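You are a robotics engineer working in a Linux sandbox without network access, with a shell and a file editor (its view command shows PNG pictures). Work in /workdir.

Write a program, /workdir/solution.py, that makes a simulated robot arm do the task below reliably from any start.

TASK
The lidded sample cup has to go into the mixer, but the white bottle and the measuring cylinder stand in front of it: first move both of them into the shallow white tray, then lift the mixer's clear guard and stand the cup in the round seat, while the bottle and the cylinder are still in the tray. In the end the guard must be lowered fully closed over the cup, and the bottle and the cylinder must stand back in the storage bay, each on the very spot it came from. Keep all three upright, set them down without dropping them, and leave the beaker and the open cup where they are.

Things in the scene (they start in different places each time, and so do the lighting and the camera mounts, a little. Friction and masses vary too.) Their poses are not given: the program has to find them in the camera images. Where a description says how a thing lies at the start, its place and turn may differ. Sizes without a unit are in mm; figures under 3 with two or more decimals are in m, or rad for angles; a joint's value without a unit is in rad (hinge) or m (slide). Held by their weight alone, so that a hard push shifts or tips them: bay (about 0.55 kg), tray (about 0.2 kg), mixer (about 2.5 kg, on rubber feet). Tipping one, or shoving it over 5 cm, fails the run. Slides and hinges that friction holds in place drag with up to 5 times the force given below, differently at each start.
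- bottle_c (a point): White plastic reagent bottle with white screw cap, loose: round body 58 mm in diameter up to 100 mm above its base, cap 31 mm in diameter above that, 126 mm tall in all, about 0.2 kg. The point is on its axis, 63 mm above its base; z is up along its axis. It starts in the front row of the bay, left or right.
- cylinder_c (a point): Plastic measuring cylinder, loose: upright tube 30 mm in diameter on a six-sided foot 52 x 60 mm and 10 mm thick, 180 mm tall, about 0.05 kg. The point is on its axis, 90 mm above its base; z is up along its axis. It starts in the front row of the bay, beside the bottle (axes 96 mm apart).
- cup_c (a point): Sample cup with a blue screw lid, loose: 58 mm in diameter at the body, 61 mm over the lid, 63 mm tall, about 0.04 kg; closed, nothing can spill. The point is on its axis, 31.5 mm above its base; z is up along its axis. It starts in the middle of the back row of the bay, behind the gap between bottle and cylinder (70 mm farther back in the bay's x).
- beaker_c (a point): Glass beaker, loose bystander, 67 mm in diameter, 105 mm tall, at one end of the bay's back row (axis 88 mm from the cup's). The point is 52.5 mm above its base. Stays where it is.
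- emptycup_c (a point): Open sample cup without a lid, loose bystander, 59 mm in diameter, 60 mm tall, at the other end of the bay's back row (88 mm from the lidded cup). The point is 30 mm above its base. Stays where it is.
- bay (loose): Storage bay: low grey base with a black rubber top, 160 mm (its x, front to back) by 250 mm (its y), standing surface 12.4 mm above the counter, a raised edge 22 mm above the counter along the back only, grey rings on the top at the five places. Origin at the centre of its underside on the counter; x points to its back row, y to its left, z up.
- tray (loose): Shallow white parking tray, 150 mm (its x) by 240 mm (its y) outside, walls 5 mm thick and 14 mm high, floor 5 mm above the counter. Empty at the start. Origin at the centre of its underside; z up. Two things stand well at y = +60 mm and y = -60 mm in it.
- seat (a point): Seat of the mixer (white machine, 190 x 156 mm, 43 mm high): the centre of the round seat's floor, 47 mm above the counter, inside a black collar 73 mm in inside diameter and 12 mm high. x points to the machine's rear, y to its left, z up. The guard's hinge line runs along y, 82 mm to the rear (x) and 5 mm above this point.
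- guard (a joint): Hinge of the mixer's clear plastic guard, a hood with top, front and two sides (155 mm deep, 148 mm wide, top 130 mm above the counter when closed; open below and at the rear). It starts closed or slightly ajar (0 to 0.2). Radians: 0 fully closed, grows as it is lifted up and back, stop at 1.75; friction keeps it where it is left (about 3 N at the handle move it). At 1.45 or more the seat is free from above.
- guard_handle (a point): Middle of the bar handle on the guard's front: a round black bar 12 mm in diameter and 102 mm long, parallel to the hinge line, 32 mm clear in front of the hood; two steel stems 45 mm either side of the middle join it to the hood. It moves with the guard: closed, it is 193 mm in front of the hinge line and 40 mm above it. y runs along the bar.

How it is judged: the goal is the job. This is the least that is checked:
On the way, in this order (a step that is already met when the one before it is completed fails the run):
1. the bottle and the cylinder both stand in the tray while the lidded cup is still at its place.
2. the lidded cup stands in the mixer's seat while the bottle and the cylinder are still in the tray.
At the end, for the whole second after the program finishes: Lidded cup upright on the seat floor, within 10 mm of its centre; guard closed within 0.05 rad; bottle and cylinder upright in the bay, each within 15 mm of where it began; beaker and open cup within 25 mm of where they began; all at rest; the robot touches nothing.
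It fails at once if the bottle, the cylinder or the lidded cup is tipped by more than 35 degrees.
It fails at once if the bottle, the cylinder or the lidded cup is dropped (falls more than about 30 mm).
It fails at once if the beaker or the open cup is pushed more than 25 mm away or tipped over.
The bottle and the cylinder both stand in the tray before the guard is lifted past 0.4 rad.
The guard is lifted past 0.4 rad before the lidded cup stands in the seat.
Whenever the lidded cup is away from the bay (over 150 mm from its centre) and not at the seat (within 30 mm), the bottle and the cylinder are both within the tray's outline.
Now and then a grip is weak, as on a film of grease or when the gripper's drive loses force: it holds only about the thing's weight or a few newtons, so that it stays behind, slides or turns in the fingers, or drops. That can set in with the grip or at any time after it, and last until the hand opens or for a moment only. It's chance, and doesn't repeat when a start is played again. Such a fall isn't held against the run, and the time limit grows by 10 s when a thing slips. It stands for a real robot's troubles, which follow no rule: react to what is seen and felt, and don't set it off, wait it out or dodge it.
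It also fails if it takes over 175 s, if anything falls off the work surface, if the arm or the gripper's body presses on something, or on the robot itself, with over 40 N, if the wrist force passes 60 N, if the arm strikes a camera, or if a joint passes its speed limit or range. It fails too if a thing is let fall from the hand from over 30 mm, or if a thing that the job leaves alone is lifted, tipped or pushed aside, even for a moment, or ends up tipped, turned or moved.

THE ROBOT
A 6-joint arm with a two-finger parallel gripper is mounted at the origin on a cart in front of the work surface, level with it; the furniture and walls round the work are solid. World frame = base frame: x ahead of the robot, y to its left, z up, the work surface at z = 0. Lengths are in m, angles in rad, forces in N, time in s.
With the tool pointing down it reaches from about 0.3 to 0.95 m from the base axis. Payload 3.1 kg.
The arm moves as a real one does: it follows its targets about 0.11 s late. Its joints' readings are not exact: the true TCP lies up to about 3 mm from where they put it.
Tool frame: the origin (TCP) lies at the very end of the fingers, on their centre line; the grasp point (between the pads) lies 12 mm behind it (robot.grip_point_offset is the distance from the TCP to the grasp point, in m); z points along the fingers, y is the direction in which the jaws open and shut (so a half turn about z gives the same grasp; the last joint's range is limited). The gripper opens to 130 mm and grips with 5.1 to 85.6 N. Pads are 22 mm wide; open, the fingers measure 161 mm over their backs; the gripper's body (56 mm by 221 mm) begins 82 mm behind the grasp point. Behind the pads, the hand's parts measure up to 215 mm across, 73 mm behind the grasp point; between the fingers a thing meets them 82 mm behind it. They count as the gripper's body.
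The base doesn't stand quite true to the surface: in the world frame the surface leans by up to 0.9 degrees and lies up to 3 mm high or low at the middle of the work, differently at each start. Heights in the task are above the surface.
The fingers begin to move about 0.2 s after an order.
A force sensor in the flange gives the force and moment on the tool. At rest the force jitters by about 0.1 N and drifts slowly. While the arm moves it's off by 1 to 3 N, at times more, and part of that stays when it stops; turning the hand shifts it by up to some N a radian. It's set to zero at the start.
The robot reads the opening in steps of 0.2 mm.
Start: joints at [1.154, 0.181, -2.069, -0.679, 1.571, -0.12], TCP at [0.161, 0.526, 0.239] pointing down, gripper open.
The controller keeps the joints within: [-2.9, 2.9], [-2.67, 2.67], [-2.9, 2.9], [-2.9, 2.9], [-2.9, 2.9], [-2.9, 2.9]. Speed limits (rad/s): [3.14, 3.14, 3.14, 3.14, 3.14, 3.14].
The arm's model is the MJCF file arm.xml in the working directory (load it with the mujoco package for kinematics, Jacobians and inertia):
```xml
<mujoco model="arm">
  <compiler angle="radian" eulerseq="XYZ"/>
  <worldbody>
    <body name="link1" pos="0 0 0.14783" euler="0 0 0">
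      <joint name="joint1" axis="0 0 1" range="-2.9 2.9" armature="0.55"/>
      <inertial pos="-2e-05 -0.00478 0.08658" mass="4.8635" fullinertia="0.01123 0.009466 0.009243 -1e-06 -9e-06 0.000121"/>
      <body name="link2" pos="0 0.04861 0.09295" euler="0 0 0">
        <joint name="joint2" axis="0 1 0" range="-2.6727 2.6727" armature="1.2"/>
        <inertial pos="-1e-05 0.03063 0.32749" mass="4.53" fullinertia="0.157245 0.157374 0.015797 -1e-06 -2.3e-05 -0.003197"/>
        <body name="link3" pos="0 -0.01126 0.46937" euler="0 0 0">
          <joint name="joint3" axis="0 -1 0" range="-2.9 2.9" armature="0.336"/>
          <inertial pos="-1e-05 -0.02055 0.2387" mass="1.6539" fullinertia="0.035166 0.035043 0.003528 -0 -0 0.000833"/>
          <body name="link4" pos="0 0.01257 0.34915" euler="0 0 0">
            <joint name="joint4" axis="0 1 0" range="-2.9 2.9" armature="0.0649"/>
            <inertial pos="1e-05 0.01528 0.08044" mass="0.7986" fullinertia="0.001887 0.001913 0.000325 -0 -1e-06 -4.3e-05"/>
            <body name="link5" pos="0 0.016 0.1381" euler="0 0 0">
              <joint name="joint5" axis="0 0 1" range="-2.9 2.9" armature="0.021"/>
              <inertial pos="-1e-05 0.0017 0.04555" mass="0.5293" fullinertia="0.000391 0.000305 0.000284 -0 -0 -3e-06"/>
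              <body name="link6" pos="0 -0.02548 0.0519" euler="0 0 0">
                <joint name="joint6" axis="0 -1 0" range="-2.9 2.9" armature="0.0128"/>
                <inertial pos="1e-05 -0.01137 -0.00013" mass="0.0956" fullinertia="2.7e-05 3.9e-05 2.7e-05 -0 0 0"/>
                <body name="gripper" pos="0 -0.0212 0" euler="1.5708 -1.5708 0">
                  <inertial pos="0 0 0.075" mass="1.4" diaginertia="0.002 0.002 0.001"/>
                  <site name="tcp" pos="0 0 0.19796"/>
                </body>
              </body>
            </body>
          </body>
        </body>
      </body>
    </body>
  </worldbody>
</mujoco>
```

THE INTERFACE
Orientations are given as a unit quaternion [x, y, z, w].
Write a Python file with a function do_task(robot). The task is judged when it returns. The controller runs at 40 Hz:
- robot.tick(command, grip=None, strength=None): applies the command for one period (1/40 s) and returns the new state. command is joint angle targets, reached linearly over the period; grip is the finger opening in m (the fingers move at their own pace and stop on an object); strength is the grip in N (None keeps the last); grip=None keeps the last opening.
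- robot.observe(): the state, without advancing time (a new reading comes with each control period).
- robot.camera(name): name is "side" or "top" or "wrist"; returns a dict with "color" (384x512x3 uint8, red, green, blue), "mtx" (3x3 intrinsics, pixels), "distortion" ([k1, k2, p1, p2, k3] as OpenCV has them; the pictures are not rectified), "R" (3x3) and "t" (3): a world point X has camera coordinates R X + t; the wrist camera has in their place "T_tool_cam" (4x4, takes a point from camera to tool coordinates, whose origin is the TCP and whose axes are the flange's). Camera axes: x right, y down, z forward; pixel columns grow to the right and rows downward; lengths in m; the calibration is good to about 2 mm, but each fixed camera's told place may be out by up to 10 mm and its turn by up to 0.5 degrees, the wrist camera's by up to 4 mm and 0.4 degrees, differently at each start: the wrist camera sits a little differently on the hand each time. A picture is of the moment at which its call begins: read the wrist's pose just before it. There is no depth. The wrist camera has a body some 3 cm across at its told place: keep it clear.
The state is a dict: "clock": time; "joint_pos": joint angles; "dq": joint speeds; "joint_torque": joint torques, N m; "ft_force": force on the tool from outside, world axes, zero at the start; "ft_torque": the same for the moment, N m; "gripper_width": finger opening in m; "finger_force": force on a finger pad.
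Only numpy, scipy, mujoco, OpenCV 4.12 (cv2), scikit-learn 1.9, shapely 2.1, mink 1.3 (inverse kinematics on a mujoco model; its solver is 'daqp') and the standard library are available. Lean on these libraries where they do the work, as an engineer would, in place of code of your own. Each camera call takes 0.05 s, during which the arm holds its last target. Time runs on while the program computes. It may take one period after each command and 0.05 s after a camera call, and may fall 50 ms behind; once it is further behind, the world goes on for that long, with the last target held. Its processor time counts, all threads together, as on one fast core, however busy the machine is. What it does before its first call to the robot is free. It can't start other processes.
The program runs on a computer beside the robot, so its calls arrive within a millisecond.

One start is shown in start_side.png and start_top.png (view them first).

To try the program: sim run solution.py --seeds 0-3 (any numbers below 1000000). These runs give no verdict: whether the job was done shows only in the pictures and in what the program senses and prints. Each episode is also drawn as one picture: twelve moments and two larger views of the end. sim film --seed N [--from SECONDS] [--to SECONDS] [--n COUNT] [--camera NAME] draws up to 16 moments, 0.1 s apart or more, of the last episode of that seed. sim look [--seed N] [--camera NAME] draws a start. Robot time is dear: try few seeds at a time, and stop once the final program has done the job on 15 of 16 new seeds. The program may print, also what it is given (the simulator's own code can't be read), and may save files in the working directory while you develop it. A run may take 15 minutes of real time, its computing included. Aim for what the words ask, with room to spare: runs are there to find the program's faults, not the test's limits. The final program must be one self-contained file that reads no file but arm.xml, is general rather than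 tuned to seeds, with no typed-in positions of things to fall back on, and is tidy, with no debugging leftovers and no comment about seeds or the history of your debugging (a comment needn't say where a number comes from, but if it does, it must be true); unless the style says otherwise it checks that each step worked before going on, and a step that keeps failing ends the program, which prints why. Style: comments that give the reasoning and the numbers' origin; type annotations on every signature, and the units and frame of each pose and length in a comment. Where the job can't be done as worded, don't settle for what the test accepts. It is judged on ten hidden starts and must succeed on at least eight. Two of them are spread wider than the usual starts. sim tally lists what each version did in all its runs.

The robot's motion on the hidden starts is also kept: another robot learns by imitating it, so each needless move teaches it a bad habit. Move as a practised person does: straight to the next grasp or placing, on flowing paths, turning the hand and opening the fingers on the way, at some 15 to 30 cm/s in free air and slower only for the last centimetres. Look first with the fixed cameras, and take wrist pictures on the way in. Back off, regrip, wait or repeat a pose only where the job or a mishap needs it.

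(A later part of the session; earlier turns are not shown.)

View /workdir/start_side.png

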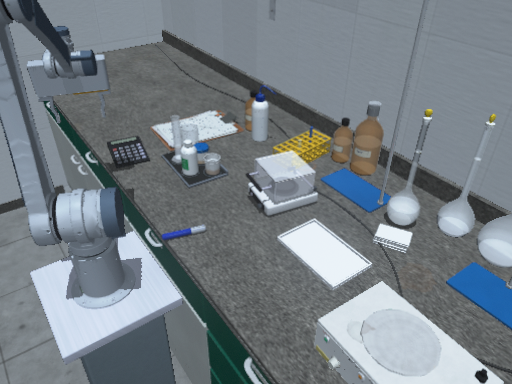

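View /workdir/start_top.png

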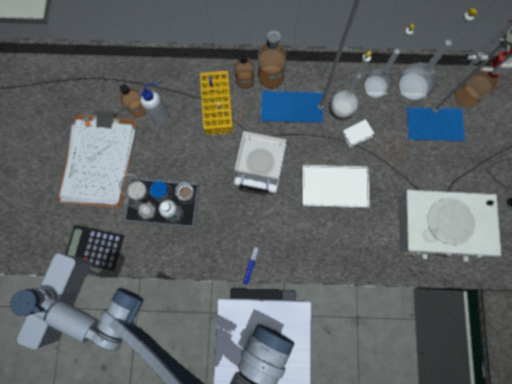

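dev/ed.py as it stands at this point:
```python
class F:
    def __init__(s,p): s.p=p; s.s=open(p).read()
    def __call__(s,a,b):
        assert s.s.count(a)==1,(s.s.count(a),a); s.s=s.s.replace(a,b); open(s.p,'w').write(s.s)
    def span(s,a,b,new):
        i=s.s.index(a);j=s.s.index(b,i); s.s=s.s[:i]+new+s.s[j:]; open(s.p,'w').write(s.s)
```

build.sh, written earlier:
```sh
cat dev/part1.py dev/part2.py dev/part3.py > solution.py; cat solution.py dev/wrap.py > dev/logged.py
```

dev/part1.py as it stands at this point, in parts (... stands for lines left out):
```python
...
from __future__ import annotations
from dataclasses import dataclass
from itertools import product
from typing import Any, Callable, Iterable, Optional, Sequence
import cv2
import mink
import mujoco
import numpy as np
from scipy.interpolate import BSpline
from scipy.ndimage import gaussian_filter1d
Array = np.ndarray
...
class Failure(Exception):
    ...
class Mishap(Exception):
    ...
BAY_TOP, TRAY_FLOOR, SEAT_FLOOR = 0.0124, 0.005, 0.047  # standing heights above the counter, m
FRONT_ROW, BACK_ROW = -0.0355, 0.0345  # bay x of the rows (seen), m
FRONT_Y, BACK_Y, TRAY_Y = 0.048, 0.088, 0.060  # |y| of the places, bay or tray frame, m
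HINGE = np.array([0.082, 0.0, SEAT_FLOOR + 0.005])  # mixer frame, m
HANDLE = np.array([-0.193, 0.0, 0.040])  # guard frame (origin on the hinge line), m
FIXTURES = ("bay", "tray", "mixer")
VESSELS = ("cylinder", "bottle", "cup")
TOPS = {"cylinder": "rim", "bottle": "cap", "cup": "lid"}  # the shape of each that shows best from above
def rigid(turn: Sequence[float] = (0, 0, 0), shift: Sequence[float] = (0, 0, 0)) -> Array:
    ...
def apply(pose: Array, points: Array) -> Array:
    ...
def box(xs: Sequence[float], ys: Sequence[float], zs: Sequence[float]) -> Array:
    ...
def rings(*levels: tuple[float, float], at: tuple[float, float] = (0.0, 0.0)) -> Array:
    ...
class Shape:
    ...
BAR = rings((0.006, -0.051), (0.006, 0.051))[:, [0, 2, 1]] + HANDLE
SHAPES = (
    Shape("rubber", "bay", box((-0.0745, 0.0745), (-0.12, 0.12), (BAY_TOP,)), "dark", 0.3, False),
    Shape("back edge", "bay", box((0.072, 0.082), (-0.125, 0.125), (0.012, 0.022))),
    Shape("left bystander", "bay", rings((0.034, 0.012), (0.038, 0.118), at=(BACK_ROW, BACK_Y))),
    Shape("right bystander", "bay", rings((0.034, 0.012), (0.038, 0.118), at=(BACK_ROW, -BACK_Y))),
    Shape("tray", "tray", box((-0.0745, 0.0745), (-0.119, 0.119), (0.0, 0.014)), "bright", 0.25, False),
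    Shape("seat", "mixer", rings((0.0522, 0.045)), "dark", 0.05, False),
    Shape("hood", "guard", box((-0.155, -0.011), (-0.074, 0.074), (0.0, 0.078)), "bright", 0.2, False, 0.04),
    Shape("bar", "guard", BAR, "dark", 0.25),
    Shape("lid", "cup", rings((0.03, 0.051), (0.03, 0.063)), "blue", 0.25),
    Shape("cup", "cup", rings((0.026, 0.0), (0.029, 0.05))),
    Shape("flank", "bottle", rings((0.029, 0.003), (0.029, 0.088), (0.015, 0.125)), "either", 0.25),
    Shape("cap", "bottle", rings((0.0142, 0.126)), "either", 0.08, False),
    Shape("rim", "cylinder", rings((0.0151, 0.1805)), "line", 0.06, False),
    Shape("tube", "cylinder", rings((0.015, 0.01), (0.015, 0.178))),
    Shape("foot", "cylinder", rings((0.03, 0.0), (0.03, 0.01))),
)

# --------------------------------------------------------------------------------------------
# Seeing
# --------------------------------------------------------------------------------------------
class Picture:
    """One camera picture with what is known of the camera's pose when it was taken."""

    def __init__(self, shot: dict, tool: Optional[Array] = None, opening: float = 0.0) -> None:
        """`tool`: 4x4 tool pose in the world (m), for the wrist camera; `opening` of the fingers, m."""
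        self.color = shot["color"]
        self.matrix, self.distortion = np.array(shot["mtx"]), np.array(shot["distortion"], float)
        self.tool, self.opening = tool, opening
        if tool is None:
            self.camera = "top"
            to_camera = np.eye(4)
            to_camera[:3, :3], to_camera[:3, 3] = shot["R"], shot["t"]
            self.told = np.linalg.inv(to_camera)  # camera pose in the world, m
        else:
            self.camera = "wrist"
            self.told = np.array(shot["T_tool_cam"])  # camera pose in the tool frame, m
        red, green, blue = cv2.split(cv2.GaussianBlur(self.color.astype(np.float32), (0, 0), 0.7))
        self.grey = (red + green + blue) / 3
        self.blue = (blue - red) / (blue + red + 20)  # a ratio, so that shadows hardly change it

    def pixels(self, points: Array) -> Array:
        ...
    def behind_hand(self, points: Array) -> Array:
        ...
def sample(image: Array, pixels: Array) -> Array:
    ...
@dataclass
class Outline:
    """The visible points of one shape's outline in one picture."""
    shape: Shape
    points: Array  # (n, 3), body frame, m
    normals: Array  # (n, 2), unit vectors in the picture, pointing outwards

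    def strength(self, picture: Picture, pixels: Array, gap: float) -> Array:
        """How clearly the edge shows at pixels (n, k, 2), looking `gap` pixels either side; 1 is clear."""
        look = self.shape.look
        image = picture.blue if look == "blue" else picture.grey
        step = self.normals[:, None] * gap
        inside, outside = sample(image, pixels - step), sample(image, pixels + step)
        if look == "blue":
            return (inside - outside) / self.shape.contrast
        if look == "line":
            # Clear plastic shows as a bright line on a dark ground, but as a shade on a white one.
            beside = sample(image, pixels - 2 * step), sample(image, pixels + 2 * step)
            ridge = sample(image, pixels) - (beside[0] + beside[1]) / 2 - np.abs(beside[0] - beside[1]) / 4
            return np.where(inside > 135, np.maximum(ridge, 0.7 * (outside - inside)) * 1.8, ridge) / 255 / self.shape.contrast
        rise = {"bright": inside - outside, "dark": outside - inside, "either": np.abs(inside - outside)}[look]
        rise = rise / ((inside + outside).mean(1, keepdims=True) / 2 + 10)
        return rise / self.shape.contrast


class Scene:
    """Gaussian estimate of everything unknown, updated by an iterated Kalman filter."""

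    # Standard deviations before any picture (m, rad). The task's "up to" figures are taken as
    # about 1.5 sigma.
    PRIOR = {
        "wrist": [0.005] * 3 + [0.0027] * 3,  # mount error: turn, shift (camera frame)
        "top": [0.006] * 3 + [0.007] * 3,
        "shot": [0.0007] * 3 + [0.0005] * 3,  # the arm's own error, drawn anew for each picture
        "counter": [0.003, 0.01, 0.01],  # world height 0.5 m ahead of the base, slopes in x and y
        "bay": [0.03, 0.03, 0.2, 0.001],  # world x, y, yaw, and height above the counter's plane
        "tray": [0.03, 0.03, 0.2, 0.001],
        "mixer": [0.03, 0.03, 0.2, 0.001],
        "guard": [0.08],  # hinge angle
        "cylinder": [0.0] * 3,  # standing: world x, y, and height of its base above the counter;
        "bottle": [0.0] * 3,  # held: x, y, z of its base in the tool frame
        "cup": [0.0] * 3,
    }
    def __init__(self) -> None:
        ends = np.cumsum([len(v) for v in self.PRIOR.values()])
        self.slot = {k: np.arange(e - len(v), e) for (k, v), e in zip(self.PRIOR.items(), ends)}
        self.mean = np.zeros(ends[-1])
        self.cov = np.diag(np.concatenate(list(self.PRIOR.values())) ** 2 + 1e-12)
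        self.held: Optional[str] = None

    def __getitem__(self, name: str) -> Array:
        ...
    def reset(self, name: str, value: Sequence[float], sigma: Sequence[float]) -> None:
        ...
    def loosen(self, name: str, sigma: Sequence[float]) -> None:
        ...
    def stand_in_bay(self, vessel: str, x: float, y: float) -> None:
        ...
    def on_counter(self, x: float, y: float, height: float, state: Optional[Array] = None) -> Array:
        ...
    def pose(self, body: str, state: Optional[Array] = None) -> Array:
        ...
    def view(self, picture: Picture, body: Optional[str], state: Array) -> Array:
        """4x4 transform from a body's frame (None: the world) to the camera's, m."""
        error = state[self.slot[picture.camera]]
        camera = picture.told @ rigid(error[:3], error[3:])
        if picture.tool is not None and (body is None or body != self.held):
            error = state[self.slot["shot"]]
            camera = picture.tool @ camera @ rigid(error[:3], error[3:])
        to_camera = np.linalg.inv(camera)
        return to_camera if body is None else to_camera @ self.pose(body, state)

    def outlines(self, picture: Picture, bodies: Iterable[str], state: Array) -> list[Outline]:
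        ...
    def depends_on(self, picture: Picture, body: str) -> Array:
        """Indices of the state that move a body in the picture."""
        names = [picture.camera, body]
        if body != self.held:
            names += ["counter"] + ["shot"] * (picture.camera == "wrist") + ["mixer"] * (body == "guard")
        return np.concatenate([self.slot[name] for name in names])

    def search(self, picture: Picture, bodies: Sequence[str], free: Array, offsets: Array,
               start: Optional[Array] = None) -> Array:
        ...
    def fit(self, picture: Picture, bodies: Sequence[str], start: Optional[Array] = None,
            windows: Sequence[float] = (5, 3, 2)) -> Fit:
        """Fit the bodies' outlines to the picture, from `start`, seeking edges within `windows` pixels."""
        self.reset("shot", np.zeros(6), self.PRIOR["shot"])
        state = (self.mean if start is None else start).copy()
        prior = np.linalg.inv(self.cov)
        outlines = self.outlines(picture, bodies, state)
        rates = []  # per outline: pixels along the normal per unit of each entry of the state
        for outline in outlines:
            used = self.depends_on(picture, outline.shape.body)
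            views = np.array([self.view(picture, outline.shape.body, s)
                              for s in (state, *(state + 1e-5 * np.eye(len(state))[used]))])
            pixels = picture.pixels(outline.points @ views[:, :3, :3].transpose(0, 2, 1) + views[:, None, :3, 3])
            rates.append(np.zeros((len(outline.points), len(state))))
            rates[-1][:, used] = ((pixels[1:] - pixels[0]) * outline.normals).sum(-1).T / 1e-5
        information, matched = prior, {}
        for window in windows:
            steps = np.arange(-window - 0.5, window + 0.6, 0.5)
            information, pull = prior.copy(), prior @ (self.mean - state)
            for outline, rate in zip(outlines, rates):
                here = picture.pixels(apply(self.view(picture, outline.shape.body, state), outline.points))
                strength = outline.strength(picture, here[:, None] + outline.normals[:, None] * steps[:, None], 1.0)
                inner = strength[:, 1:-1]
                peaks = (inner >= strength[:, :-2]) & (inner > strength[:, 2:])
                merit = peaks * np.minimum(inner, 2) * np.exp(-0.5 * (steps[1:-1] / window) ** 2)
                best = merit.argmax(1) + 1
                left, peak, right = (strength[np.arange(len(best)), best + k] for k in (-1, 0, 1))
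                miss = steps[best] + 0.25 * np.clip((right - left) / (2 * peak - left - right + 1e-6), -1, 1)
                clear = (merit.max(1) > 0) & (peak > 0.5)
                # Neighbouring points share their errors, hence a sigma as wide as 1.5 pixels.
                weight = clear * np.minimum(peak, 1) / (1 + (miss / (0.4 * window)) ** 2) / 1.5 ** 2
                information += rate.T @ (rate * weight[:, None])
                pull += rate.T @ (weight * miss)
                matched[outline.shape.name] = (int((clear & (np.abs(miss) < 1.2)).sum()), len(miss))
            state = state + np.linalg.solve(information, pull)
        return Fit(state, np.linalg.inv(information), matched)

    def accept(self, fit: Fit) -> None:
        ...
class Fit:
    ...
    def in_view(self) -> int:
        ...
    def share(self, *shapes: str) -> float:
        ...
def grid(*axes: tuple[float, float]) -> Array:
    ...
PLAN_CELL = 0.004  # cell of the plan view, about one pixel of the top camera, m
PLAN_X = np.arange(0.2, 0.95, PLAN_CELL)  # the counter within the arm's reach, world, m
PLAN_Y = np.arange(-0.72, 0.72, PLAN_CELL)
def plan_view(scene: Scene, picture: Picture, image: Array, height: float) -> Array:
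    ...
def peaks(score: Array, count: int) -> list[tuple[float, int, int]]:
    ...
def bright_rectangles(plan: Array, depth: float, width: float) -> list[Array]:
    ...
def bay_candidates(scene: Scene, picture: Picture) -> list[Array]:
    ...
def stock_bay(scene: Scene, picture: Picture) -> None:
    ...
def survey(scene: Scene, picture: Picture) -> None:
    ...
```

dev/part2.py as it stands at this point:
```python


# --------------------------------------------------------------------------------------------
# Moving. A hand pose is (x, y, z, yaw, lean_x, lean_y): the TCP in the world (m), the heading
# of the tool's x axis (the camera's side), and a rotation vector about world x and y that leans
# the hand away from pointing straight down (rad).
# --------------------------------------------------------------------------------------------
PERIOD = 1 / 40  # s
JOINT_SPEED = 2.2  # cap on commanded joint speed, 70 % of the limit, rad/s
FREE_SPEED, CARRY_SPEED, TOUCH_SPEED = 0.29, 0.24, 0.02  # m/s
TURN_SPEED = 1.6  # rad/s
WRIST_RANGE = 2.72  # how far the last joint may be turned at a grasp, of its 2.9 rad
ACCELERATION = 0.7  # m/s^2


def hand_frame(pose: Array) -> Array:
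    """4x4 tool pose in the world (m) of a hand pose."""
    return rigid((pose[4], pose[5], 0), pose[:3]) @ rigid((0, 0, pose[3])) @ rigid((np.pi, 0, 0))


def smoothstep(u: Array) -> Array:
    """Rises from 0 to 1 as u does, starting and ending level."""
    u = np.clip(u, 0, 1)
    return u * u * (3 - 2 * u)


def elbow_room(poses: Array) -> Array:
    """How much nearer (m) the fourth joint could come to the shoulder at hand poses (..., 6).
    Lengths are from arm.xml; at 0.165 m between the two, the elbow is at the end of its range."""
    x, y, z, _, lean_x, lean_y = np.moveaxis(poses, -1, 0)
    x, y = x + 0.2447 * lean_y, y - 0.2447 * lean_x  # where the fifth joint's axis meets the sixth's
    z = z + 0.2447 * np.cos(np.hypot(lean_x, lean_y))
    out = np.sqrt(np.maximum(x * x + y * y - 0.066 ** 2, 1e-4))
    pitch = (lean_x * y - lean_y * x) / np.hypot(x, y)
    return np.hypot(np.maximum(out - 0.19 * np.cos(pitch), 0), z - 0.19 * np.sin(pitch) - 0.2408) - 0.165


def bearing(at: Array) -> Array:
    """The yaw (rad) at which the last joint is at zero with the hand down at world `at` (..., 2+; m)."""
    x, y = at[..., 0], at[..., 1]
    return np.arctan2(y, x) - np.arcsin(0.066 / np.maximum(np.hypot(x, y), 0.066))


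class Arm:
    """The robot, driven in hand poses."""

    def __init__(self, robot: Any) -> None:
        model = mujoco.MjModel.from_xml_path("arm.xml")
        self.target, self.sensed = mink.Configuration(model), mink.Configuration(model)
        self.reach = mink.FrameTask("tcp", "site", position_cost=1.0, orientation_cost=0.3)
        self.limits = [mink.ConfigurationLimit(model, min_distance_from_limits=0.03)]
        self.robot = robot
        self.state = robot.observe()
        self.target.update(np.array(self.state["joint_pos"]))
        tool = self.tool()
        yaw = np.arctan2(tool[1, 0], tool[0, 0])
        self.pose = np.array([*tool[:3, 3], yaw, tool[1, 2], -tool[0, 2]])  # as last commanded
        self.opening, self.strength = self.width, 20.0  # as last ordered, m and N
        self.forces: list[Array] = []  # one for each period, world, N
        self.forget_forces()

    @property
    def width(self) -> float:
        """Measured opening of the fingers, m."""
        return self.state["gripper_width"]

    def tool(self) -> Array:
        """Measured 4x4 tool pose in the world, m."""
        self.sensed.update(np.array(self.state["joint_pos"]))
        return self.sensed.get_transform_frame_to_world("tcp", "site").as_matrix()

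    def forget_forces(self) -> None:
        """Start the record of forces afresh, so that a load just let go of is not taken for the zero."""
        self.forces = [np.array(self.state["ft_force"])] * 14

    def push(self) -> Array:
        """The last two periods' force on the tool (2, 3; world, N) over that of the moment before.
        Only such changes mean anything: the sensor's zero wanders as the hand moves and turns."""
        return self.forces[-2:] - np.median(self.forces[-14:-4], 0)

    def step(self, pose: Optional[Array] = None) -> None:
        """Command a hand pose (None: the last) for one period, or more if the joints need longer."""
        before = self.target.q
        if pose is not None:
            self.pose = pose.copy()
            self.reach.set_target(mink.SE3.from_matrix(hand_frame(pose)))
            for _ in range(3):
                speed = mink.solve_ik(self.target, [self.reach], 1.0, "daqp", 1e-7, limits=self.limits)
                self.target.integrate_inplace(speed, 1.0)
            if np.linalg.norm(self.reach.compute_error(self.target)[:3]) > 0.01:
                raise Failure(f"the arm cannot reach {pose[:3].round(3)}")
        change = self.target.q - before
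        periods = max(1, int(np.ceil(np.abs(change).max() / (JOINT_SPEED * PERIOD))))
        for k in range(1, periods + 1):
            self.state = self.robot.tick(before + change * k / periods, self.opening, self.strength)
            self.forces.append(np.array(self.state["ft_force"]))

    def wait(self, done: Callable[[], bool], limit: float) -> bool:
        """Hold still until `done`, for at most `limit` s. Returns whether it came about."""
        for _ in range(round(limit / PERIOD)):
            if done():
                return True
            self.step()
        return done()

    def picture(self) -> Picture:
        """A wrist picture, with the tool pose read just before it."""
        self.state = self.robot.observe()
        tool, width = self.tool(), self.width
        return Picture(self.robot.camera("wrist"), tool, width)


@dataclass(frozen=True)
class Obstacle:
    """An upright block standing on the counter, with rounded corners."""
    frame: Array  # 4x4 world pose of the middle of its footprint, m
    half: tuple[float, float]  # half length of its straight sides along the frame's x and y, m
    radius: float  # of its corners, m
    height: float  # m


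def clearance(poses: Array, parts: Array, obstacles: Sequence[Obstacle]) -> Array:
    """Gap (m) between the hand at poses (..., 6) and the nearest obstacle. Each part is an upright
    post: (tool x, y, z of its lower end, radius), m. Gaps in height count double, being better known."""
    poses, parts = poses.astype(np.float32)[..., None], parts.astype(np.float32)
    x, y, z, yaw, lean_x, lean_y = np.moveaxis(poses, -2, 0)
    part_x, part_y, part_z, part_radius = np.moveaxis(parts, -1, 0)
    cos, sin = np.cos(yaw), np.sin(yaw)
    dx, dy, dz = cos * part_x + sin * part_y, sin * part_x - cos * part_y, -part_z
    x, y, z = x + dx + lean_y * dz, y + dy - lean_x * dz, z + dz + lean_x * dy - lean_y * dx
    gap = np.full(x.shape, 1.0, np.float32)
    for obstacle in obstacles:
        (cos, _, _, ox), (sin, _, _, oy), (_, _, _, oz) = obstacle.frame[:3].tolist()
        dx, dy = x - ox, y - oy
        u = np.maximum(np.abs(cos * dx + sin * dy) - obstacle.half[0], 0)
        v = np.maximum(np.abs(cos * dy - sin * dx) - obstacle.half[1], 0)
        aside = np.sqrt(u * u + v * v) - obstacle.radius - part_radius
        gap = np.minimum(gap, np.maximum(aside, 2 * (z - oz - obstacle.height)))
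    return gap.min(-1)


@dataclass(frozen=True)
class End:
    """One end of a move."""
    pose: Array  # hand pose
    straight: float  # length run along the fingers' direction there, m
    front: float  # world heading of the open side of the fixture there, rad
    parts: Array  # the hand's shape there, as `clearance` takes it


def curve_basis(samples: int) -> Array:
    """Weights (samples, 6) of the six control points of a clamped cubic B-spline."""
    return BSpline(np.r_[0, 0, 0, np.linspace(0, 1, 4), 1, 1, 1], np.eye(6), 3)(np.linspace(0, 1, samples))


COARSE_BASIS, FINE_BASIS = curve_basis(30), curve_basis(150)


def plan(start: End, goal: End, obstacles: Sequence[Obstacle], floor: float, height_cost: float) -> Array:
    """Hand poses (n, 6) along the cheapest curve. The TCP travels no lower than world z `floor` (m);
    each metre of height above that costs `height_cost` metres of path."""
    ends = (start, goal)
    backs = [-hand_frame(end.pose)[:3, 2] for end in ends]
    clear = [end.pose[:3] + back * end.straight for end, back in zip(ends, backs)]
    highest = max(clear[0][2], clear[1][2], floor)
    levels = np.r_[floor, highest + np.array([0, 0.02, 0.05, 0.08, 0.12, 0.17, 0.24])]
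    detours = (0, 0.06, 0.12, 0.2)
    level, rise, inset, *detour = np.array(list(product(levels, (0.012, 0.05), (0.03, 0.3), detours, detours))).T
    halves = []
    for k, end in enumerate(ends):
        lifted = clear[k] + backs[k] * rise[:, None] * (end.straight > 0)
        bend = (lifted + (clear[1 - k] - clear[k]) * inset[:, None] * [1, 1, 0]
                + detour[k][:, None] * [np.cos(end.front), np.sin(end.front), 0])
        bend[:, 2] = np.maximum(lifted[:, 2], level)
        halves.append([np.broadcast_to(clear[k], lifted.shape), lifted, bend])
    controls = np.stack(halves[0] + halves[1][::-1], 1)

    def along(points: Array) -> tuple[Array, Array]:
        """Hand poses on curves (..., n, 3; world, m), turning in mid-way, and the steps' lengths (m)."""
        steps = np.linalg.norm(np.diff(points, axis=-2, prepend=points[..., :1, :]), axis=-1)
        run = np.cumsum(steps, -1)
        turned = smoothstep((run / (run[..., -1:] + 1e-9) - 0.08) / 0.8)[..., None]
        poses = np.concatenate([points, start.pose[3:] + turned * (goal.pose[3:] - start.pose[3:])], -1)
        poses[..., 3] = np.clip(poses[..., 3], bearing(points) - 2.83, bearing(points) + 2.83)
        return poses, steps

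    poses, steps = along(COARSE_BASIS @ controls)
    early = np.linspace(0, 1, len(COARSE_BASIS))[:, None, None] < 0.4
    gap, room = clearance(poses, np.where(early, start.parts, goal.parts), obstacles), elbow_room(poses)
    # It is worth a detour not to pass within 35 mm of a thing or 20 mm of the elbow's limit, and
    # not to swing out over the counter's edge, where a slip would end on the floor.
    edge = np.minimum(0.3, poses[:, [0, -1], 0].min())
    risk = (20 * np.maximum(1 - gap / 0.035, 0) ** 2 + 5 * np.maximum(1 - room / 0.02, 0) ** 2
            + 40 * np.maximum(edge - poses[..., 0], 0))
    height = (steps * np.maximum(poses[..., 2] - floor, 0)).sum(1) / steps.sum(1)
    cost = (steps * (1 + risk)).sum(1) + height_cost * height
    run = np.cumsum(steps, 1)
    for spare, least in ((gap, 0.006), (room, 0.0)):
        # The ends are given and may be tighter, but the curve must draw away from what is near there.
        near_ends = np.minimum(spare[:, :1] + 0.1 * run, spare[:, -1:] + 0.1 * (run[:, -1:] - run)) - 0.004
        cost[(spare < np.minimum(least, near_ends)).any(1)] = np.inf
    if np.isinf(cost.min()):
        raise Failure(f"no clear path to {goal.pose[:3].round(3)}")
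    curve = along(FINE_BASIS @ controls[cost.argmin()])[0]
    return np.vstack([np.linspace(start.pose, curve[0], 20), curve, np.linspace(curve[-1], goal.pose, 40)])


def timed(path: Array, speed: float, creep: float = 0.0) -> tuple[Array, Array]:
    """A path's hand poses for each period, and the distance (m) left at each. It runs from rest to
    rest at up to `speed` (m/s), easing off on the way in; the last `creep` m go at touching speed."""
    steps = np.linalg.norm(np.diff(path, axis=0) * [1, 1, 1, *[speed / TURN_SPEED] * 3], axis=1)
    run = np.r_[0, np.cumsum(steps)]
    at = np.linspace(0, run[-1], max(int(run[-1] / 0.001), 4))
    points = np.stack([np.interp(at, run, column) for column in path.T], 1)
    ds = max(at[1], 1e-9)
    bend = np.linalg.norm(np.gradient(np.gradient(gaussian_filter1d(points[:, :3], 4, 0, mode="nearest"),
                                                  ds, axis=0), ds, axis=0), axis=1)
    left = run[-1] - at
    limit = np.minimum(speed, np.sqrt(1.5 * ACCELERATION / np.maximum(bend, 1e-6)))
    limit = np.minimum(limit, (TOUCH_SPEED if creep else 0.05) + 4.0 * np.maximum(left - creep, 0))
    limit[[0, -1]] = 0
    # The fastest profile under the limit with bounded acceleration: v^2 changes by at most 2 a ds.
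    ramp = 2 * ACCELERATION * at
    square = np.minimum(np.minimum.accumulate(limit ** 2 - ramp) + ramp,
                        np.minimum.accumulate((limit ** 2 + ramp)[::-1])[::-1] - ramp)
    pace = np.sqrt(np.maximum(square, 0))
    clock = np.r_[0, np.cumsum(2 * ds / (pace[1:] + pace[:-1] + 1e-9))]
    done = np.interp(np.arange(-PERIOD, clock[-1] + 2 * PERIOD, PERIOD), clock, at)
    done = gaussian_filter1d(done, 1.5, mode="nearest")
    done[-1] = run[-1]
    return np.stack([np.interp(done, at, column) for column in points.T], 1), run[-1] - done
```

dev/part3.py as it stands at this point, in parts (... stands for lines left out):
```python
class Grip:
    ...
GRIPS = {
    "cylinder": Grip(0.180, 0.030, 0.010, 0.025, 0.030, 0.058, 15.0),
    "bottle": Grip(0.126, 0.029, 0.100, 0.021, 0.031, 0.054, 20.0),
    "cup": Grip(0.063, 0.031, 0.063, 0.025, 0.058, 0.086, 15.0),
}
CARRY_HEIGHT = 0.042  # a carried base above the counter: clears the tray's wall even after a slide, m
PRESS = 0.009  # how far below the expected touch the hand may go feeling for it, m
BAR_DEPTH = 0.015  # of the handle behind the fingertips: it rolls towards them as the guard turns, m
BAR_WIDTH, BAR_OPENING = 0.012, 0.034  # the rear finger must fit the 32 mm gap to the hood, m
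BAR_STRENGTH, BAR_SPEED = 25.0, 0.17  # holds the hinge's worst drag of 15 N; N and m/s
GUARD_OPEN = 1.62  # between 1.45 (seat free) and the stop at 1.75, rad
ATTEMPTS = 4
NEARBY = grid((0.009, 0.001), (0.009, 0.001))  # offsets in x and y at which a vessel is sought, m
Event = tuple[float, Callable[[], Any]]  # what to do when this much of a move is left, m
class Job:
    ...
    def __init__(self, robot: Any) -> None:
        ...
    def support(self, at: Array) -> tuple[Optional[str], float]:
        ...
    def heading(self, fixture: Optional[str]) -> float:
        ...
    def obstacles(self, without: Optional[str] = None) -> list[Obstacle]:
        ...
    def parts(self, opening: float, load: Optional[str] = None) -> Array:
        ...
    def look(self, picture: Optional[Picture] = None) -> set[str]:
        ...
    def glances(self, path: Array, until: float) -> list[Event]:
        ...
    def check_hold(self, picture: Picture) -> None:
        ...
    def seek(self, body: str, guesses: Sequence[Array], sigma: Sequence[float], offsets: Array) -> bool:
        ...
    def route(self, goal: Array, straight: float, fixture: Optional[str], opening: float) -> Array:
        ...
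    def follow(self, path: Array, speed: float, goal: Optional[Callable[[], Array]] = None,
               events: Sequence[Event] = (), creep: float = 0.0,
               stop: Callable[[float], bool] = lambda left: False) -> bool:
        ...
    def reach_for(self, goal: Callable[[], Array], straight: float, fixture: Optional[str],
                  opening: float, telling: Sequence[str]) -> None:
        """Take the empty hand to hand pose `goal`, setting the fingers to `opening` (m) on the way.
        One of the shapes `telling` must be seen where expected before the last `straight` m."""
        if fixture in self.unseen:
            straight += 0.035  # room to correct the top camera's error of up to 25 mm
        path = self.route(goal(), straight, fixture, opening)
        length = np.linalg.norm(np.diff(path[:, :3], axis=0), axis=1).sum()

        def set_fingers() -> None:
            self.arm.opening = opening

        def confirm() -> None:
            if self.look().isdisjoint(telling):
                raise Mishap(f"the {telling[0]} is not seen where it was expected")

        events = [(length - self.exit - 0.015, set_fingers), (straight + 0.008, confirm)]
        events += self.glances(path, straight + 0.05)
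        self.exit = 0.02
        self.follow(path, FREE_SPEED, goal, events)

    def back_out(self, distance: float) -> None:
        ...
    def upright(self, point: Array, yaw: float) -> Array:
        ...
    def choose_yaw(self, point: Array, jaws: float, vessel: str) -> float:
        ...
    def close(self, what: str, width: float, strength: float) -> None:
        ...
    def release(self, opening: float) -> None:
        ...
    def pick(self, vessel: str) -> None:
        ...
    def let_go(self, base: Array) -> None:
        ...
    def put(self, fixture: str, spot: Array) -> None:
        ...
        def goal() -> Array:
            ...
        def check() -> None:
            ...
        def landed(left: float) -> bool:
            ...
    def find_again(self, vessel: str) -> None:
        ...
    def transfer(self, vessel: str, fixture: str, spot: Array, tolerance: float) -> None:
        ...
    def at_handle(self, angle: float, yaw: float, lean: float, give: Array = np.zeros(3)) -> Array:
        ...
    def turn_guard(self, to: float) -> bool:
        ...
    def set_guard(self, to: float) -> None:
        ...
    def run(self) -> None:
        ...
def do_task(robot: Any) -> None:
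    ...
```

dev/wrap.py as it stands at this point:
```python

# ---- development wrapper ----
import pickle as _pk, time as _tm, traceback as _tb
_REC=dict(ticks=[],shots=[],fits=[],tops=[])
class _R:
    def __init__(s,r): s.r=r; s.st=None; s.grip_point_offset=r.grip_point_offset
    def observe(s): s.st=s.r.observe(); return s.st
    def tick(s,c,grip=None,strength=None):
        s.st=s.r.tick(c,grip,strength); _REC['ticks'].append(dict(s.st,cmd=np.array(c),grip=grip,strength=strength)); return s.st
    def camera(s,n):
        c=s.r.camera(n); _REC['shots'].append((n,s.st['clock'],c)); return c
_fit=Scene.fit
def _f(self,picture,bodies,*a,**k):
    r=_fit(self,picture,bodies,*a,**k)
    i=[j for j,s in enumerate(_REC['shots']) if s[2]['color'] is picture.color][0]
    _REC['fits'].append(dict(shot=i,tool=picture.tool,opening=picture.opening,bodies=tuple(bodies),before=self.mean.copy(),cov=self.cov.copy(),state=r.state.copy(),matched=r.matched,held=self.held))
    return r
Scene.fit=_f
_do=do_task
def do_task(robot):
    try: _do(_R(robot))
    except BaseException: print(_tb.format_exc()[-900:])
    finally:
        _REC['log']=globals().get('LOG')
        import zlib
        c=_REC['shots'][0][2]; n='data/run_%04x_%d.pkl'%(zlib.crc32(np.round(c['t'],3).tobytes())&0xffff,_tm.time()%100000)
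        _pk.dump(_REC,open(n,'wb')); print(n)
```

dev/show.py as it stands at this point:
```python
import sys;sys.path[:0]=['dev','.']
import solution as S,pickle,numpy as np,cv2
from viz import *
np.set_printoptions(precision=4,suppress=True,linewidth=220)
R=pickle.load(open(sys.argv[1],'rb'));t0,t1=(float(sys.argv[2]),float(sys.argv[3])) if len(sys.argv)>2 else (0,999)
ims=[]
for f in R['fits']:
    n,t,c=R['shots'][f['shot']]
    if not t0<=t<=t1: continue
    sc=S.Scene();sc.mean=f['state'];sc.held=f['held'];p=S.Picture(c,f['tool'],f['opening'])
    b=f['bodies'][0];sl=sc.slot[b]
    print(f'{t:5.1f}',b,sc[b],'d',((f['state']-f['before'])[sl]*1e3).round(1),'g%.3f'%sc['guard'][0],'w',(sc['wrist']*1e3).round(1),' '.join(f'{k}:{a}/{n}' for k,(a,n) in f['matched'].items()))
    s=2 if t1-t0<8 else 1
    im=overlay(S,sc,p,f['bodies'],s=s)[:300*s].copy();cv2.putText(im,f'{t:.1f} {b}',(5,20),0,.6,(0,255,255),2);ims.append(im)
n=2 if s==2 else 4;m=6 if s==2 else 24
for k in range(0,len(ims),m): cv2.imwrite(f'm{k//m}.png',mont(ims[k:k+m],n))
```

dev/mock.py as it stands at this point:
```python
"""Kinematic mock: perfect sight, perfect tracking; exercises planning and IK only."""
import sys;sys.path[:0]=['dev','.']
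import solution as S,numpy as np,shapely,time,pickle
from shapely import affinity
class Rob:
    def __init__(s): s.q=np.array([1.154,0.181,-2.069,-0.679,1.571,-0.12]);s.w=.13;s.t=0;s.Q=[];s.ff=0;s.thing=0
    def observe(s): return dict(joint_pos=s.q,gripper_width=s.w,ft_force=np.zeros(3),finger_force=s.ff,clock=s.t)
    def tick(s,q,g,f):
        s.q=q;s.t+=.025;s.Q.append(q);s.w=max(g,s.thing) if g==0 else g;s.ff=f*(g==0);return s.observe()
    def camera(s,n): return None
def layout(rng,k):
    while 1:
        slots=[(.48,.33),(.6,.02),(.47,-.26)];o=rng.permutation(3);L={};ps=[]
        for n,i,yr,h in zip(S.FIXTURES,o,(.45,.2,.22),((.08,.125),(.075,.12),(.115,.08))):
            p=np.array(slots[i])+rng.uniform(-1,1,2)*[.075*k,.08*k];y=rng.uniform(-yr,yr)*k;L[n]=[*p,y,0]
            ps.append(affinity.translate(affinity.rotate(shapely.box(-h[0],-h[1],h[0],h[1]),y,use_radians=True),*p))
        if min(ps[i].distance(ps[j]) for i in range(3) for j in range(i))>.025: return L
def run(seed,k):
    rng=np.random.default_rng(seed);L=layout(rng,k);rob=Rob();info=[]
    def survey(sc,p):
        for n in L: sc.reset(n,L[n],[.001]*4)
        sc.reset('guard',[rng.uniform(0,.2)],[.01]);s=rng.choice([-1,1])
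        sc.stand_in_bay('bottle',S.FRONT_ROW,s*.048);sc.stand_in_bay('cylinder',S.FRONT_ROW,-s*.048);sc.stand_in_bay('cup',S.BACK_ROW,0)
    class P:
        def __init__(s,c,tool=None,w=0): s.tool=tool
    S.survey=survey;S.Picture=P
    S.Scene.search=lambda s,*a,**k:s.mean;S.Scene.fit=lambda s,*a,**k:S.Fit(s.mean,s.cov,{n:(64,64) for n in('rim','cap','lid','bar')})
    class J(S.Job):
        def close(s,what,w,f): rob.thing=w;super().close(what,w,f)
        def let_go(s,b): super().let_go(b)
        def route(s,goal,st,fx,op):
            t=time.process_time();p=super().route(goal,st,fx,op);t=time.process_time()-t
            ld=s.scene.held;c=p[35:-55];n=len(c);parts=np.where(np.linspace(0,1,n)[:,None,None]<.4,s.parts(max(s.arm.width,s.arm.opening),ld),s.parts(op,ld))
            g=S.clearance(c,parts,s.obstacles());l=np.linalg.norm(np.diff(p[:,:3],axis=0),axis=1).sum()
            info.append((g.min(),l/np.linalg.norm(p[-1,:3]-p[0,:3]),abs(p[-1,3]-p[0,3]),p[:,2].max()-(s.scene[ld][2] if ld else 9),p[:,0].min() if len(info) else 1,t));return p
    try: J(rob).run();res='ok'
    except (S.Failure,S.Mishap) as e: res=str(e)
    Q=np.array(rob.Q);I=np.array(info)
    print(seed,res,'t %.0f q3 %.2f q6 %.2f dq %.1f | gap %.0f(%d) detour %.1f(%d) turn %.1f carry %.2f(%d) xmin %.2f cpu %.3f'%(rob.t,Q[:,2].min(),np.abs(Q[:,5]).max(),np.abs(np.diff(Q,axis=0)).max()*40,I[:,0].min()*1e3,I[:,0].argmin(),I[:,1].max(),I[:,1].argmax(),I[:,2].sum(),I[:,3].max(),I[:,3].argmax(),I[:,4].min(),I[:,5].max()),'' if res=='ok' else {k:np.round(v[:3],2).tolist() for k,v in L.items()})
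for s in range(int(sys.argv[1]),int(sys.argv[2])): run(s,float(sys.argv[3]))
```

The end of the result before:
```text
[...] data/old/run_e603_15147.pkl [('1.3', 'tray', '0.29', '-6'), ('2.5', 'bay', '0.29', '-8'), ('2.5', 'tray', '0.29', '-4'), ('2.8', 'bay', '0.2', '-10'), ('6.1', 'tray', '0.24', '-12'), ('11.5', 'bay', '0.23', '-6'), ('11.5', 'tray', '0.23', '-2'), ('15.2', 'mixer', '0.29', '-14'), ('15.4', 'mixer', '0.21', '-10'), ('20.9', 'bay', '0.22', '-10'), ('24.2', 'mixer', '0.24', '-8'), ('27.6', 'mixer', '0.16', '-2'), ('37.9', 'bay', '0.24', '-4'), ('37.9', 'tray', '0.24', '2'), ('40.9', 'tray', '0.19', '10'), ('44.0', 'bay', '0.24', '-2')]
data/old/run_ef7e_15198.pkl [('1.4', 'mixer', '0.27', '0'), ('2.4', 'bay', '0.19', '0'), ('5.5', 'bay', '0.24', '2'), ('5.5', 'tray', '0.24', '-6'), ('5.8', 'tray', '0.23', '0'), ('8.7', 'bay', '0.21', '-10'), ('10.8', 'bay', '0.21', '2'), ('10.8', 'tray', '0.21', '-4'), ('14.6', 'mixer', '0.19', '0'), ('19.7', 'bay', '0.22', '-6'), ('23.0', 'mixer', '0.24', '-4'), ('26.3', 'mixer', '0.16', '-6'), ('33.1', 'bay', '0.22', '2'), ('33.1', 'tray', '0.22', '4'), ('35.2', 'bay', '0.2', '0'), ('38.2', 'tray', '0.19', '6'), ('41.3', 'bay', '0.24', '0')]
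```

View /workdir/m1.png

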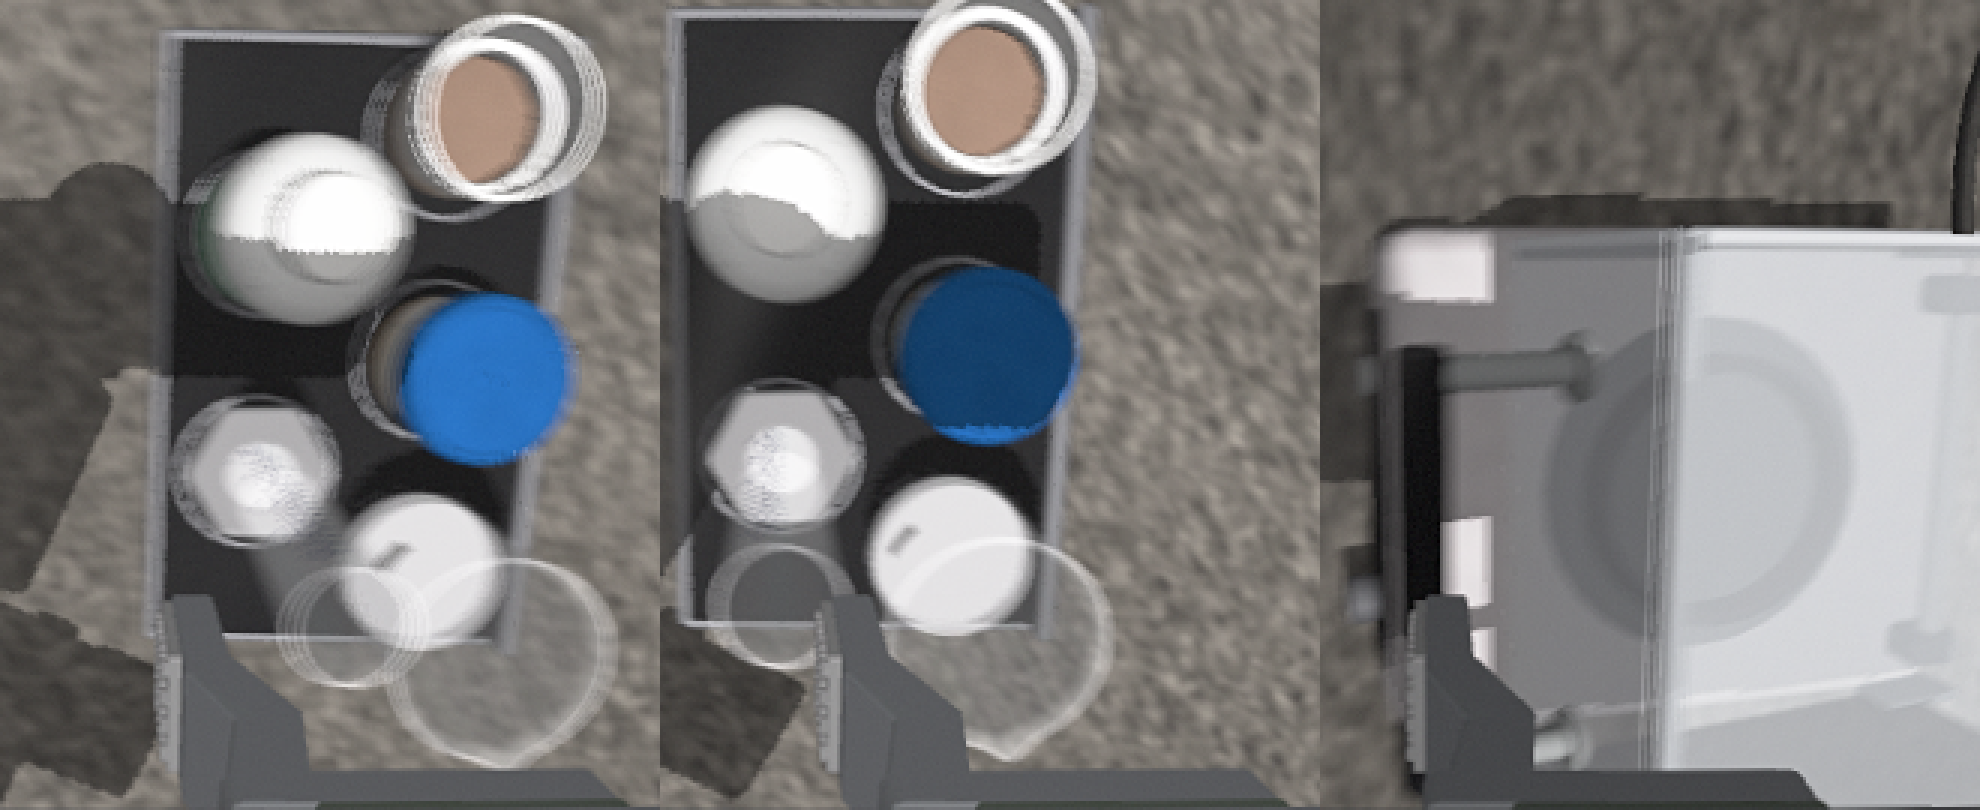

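```bash
cd /workdir; python - <<'E'
import sys;sys.path.insert(0,'dev')
from ed import F
r=F('dev/part1.py')
r.span("    def __init__(self, shot","        self.color",'''    def __init__(self, shot: dict, tool: Optional[Array] = None, rate: Optional[Array] = None,
                 opening: float = 0.0) -> None:
        """For the wrist camera: the 4x4 `tool` pose in the world (m), its `rate` of change (per s)
        and the `opening` of the fingers (m)."""
''')
r("self.tool, self.opening = tool, opening","self.tool, self.rate, self.opening = tool, rate, opening")
r('''        "counter": [''','''        "delay": [0.006],  # from the middle of the wrist camera's exposure to the call, s
        "counter": [''')
r("        self.held: Optional","        self.mean[self.slot[\"delay\"]] = 0.008\n        self.held: Optional")
r('''            camera = picture.tool @ camera @''','''            tool = picture.tool - picture.rate * state[self.slot["delay"]]
            camera = tool @ camera @''')
r('''["counter"] + ["shot"] * (''','''["counter"] + ["shot", "delay"] * (''')
r('''    def strength(self, picture: Picture, pixels: Array, gap: float) -> Array:
        """How clearly the edge shows at pixels (n, k, 2), looking `gap` pixels either side; 1 is clear."""''','''    def strength(self, picture: Picture, pixels: Array, gap: float | Array) -> Array:
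        """How clearly the edge shows at pixels (n, k, 2), 1 being clear, from the picture's values
        `gap` pixels to either side (one figure, or one for each point)."""''')
r("step = self.normals[:, None] * gap","step = (self.normals * np.reshape(gap, (-1, 1)))[:, None]")
r('''                strength = outline.strength(picture, here[:, None] + outline.normals[:, None] * steps[:, None], 1.0)
''','''                # Half the smear across the edge, in pixels, for an exposure of twice the delay.
                smear = np.abs(rate[:, self.slot["delay"][0]]) * max(self["delay"][0], 0.01)
                across = here[:, None] + outline.normals[:, None] * steps[:, None]
                strength = outline.strength(picture, across, np.hypot(1, 0.7 * smear))
''')
r.span("                # Neighbouring points","                information +=",'''                # Neighbouring points share their errors, hence a sigma as wide as 1.5 pixels.
                weight = clear * np.minimum(peak, 1) / (1 + (miss / (0.4 * window)) ** 2) / (1.5 ** 2 + smear ** 2)
''')
r("(np.abs(miss) < 1.2)","(np.abs(miss) < np.hypot(1.2, 0.6 * smear))")
r=F('dev/part2.py')
r('''    def tool(self) -> Array:
        """Measured 4x4 tool pose in the world, m."""
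        self.sensed.update(np.array(self.state["joint_pos"]))''','''    def tool(self, ago: float = 0.0) -> Array:
        """Measured 4x4 tool pose in the world (m), now or a short time `ago` (s)."""
        self.sensed.update(np.array(self.state["joint_pos"]) - ago * np.array(self.state["dq"]))''')
r('''        tool, width = self.tool(), self.width
        return Picture(self.robot.camera("wrist"), tool, width)''','''        shot, tool = self.robot.camera("wrist"), self.tool()
        return Picture(shot, tool, (tool - self.tool(0.01)) / 0.01, self.width)''')
r=F('dev/part3.py')
r('''        events = [(length - self.exit - 0.015, set_fingers), (straight + 0.008, confirm)]''','''        # The arm trails its command by some 15 mm here, so the last look falls just before the
        # straight part, when the hand no longer moves sideways and the picture is sharp.
        events = [(length - self.exit - 0.015, set_fingers), (straight - 0.005, confirm)]''')
r=F('dev/wrap.py'); r("tool=picture.tool,","tool=picture.tool,rate=picture.rate,")
r=F('dev/show.py'); r("f['tool'],f['opening']","f['tool'],f['rate'],f['opening']"); r("'g%.3f'%sc['guard'][0]","'g%.3f d%.0f'%(sc['guard'][0],sc['delay'][0]*1e3)")
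r=F('dev/mock.py'); r("tool=None,w=0)","tool=None,r=0,w=0)"); r("joint_pos=s.q,","joint_pos=s.q,dq=0*s.q,")
E
sh dev/build.sh; mv data/run* data/old; sim run dev/logged.py --seeds 19-22; for f in data/run*; do python dev/show.py $f | python -c "
import sys,re
print('$f');
for l in sys.stdin:
    m=re.findall(r'(\w+):(\d+)/(\d+)',l)
    if any(int(b)>15 and int(a)<.7*int(b) for k,a,b in m) and not l.strip().startswith('0.0'): print(l[:14],re.search(r'g\S+ d\S+',l)[0],m)
print(l)"; done
```

```text
seed 19: ran (49.66 s, 0.06 s of it while the program computed)
  peaks (forces smoothed over 0.04 s; joint_speed as a share of its limit): {'wrist_N': 18.53, 'joint_speed': 0.48}
  printed:
    done
    data/run_b0fc_15751.pkl
seed 20: ran (44.6 s, 0.07 s of it while the program computed)
  peaks (forces smoothed over 0.04 s; joint_speed as a share of its limit): {'wrist_N': 17.77, 'joint_speed': 0.45}
  printed:
    done
    data/run_5c74_15741.pkl
seed 21: ran (48.62 s, 0.17 s of it while the program computed)
  peaks (forces smoothed over 0.04 s; joint_speed as a share of its limit): {'wrist_N': 16.92, 'joint_speed': 0.44}
  printed:
    the cap is not seen where it was expected
    done
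    data/run_6a10_15746.pkl
seed 22: ran (47.91 s, 0.08 s of it while the program computed)
  peaks (forces smoothed over 0.04 s; joint_speed as a share of its limit): {'wrist_N': 19.3, 'joint_speed': 0.44}
  printed:
    done
    data/run_1108_15748.pkl
seed 19 drawn, picture: /workdir/pics/film_21_19.png
seed 20 drawn, picture: /workdir/pics/film_21_20.png
seed 21 drawn, picture: /workdir/pics/film_21_21.png
seed 22 drawn, picture: /workdir/pics/film_21_22.png
4 run
data/run_1108_15748.pkl
 33.4 mixer [  g-0.005 d2 [('seat', '31', '47'), ('hood', '8', '10'), ('bar', '40', '42')]
 35.9 tray [0. g-0.005 d2 [('tray', '37', '37'), ('flank', '54', '58'), ('cap', '64', '64'), ('rim', '13', '22')]
 45.8 tray [0.6141 0.0065 0.136  0.0004] d [-0.  -0.1  0.1 -0. ] g-0.005 d2 w [ 0.1 -5.2  9.3 -0.6 -0.2  0.1] tray:18/18

data/run_5c74_15741.pkl
 12.1 tray [ 0 g0.135 d3 [('tray', '32', '32'), ('flank', '20', '51'), ('cap', '59', '64')]
 23.7 mixer [  g1.599 d1 [('seat', '16', '30')]
 33.5 tray [ 0 g-0.004 d1 [('tray', '32', '32'), ('flank', '24', '61'), ('cap', '57', '64')]
 42.5 bay [ 0.5791 -0.0288  0.3619 -0.0007] d [ 0.1 -0.  -0.5 -0.2] g-0.003 d1 w [ 3.9 -2.2  7.4 -0.8  0.7  2. ] rubber:17/17 rim:64/64

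data/run_6a10_15746.pkl
  6.2 tray [ 0 g0.095 d9 [('tray', '27', '50')]
  7.3 tray [ 0 g0.096 d11 [('tray', '23', '33'), ('rim', '59', '64')]
  9.5 bay [ 0. g0.092 d10 [('rubber', '26', '28'), ('lid', '62', '64'), ('flank', '16', '64'), ('cap', '11', '64')]
 10.4 bottle [ g0.096 d11 [('flank', '9', '50'), ('cap', '28', '50')]
 10.4 bottle [ g0.096 d11 [('flank', '9', '64'), ('cap', '26', '64')]
 10.4 bottle [ g0.095 d11 [('flank', '16', '64'), ('cap', '27', '64')]
 10.4 bottle [ g0.097 d11 [('flank', '8', '64'), ('cap', '32', '64')]
 10.4 bottle [ g0.097 d11 [('flank', '44', '64'), ('cap', '55', '64')]
 10.4 bottle [ g0.096 d11 [('flank', '11', '64'), ('cap', '33', '64')]
 10.4 bottle [ g0.097 d11 [('flank', '16', '64'), ('cap', '29', '64')]
 10.4 bottle [ g0.097 d11 [('flank', '21', '64'), ('cap', '27', '64')]
 10.4 bottle [ g0.096 d11 [('flank', '12', '64'), ('cap', '36', '64')]
 11.2 bay [ 0. g0.095 d9 [('rubber', '24', '24'), ('lid', '64', '64'), ('flank', '43', '64'), ('cap', '54', '64')]
 13.8 tray [ 0 g0.095 d8 [('tray', '10', '33')]
 14.7 tray [ 0 g0.099 d9 [('tray', '15', '32'), ('flank', '48', '52'), ('cap', '62', '64')]
 16.4 tray [ 0 g0.100 d7 [('tray', '8', '20')]
 27.2 tray [ 0 g1.620 d3 [('tray', '14', '24')]
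 30.6 tray [ 0 g1.618 d3 [('tray', '11', '20')]
 34.3 mixer [0 g-0.003 d4 [('seat', '26', '39'), ('bar', '43', '45')]
 42.5 tray [ 0 g-0.003 d4 [('tray', '25', '45'), ('rim', '59', '64')]
 45.3 bay [ 0. g-0.003 d4 [('rubber', '18', '18'), ('flank', '25', '48'), ('cap', '41', '45')]
 46.5 tray [ 0.5588  0.0955 -0.1437 -0.0032] d [0. 0. 0. 0.] g-0.003 d4 w [-1.8 -5.9 -3.4 -0.5  0.1  1.9] 

data/run_b0fc_15751.pkl
  1.5 bay [ 0. g0.140 d8 [('rubber', '27', '28'), ('lid', '60', '64'), ('flank', '48', '64'), ('cap', '43', '64'), ('rim', '49', '55')]
 32.8 mixer [  g0.001 d9 [('seat', '23', '38'), ('bar', '43', '43')]
 34.3 mixer [  g0.002 d10 [('seat', '11', '16'), ('bar', '7', '8')]
 46.4 bay [ 0. g0.002 d10 [('rubber', '13', '15'), ('flank', '18', '32')]
 47.5 bay [ 0.5069  0.3215 -0.5533  0.0006] d [-0.1 -0.  -0.8 -0.2] g0.002 d10 w [-3.8 -1.   1.9  1.1 -1.6  1.3] rubber:13/13 flank:60/64 cap:64/64 rim:64/64
```

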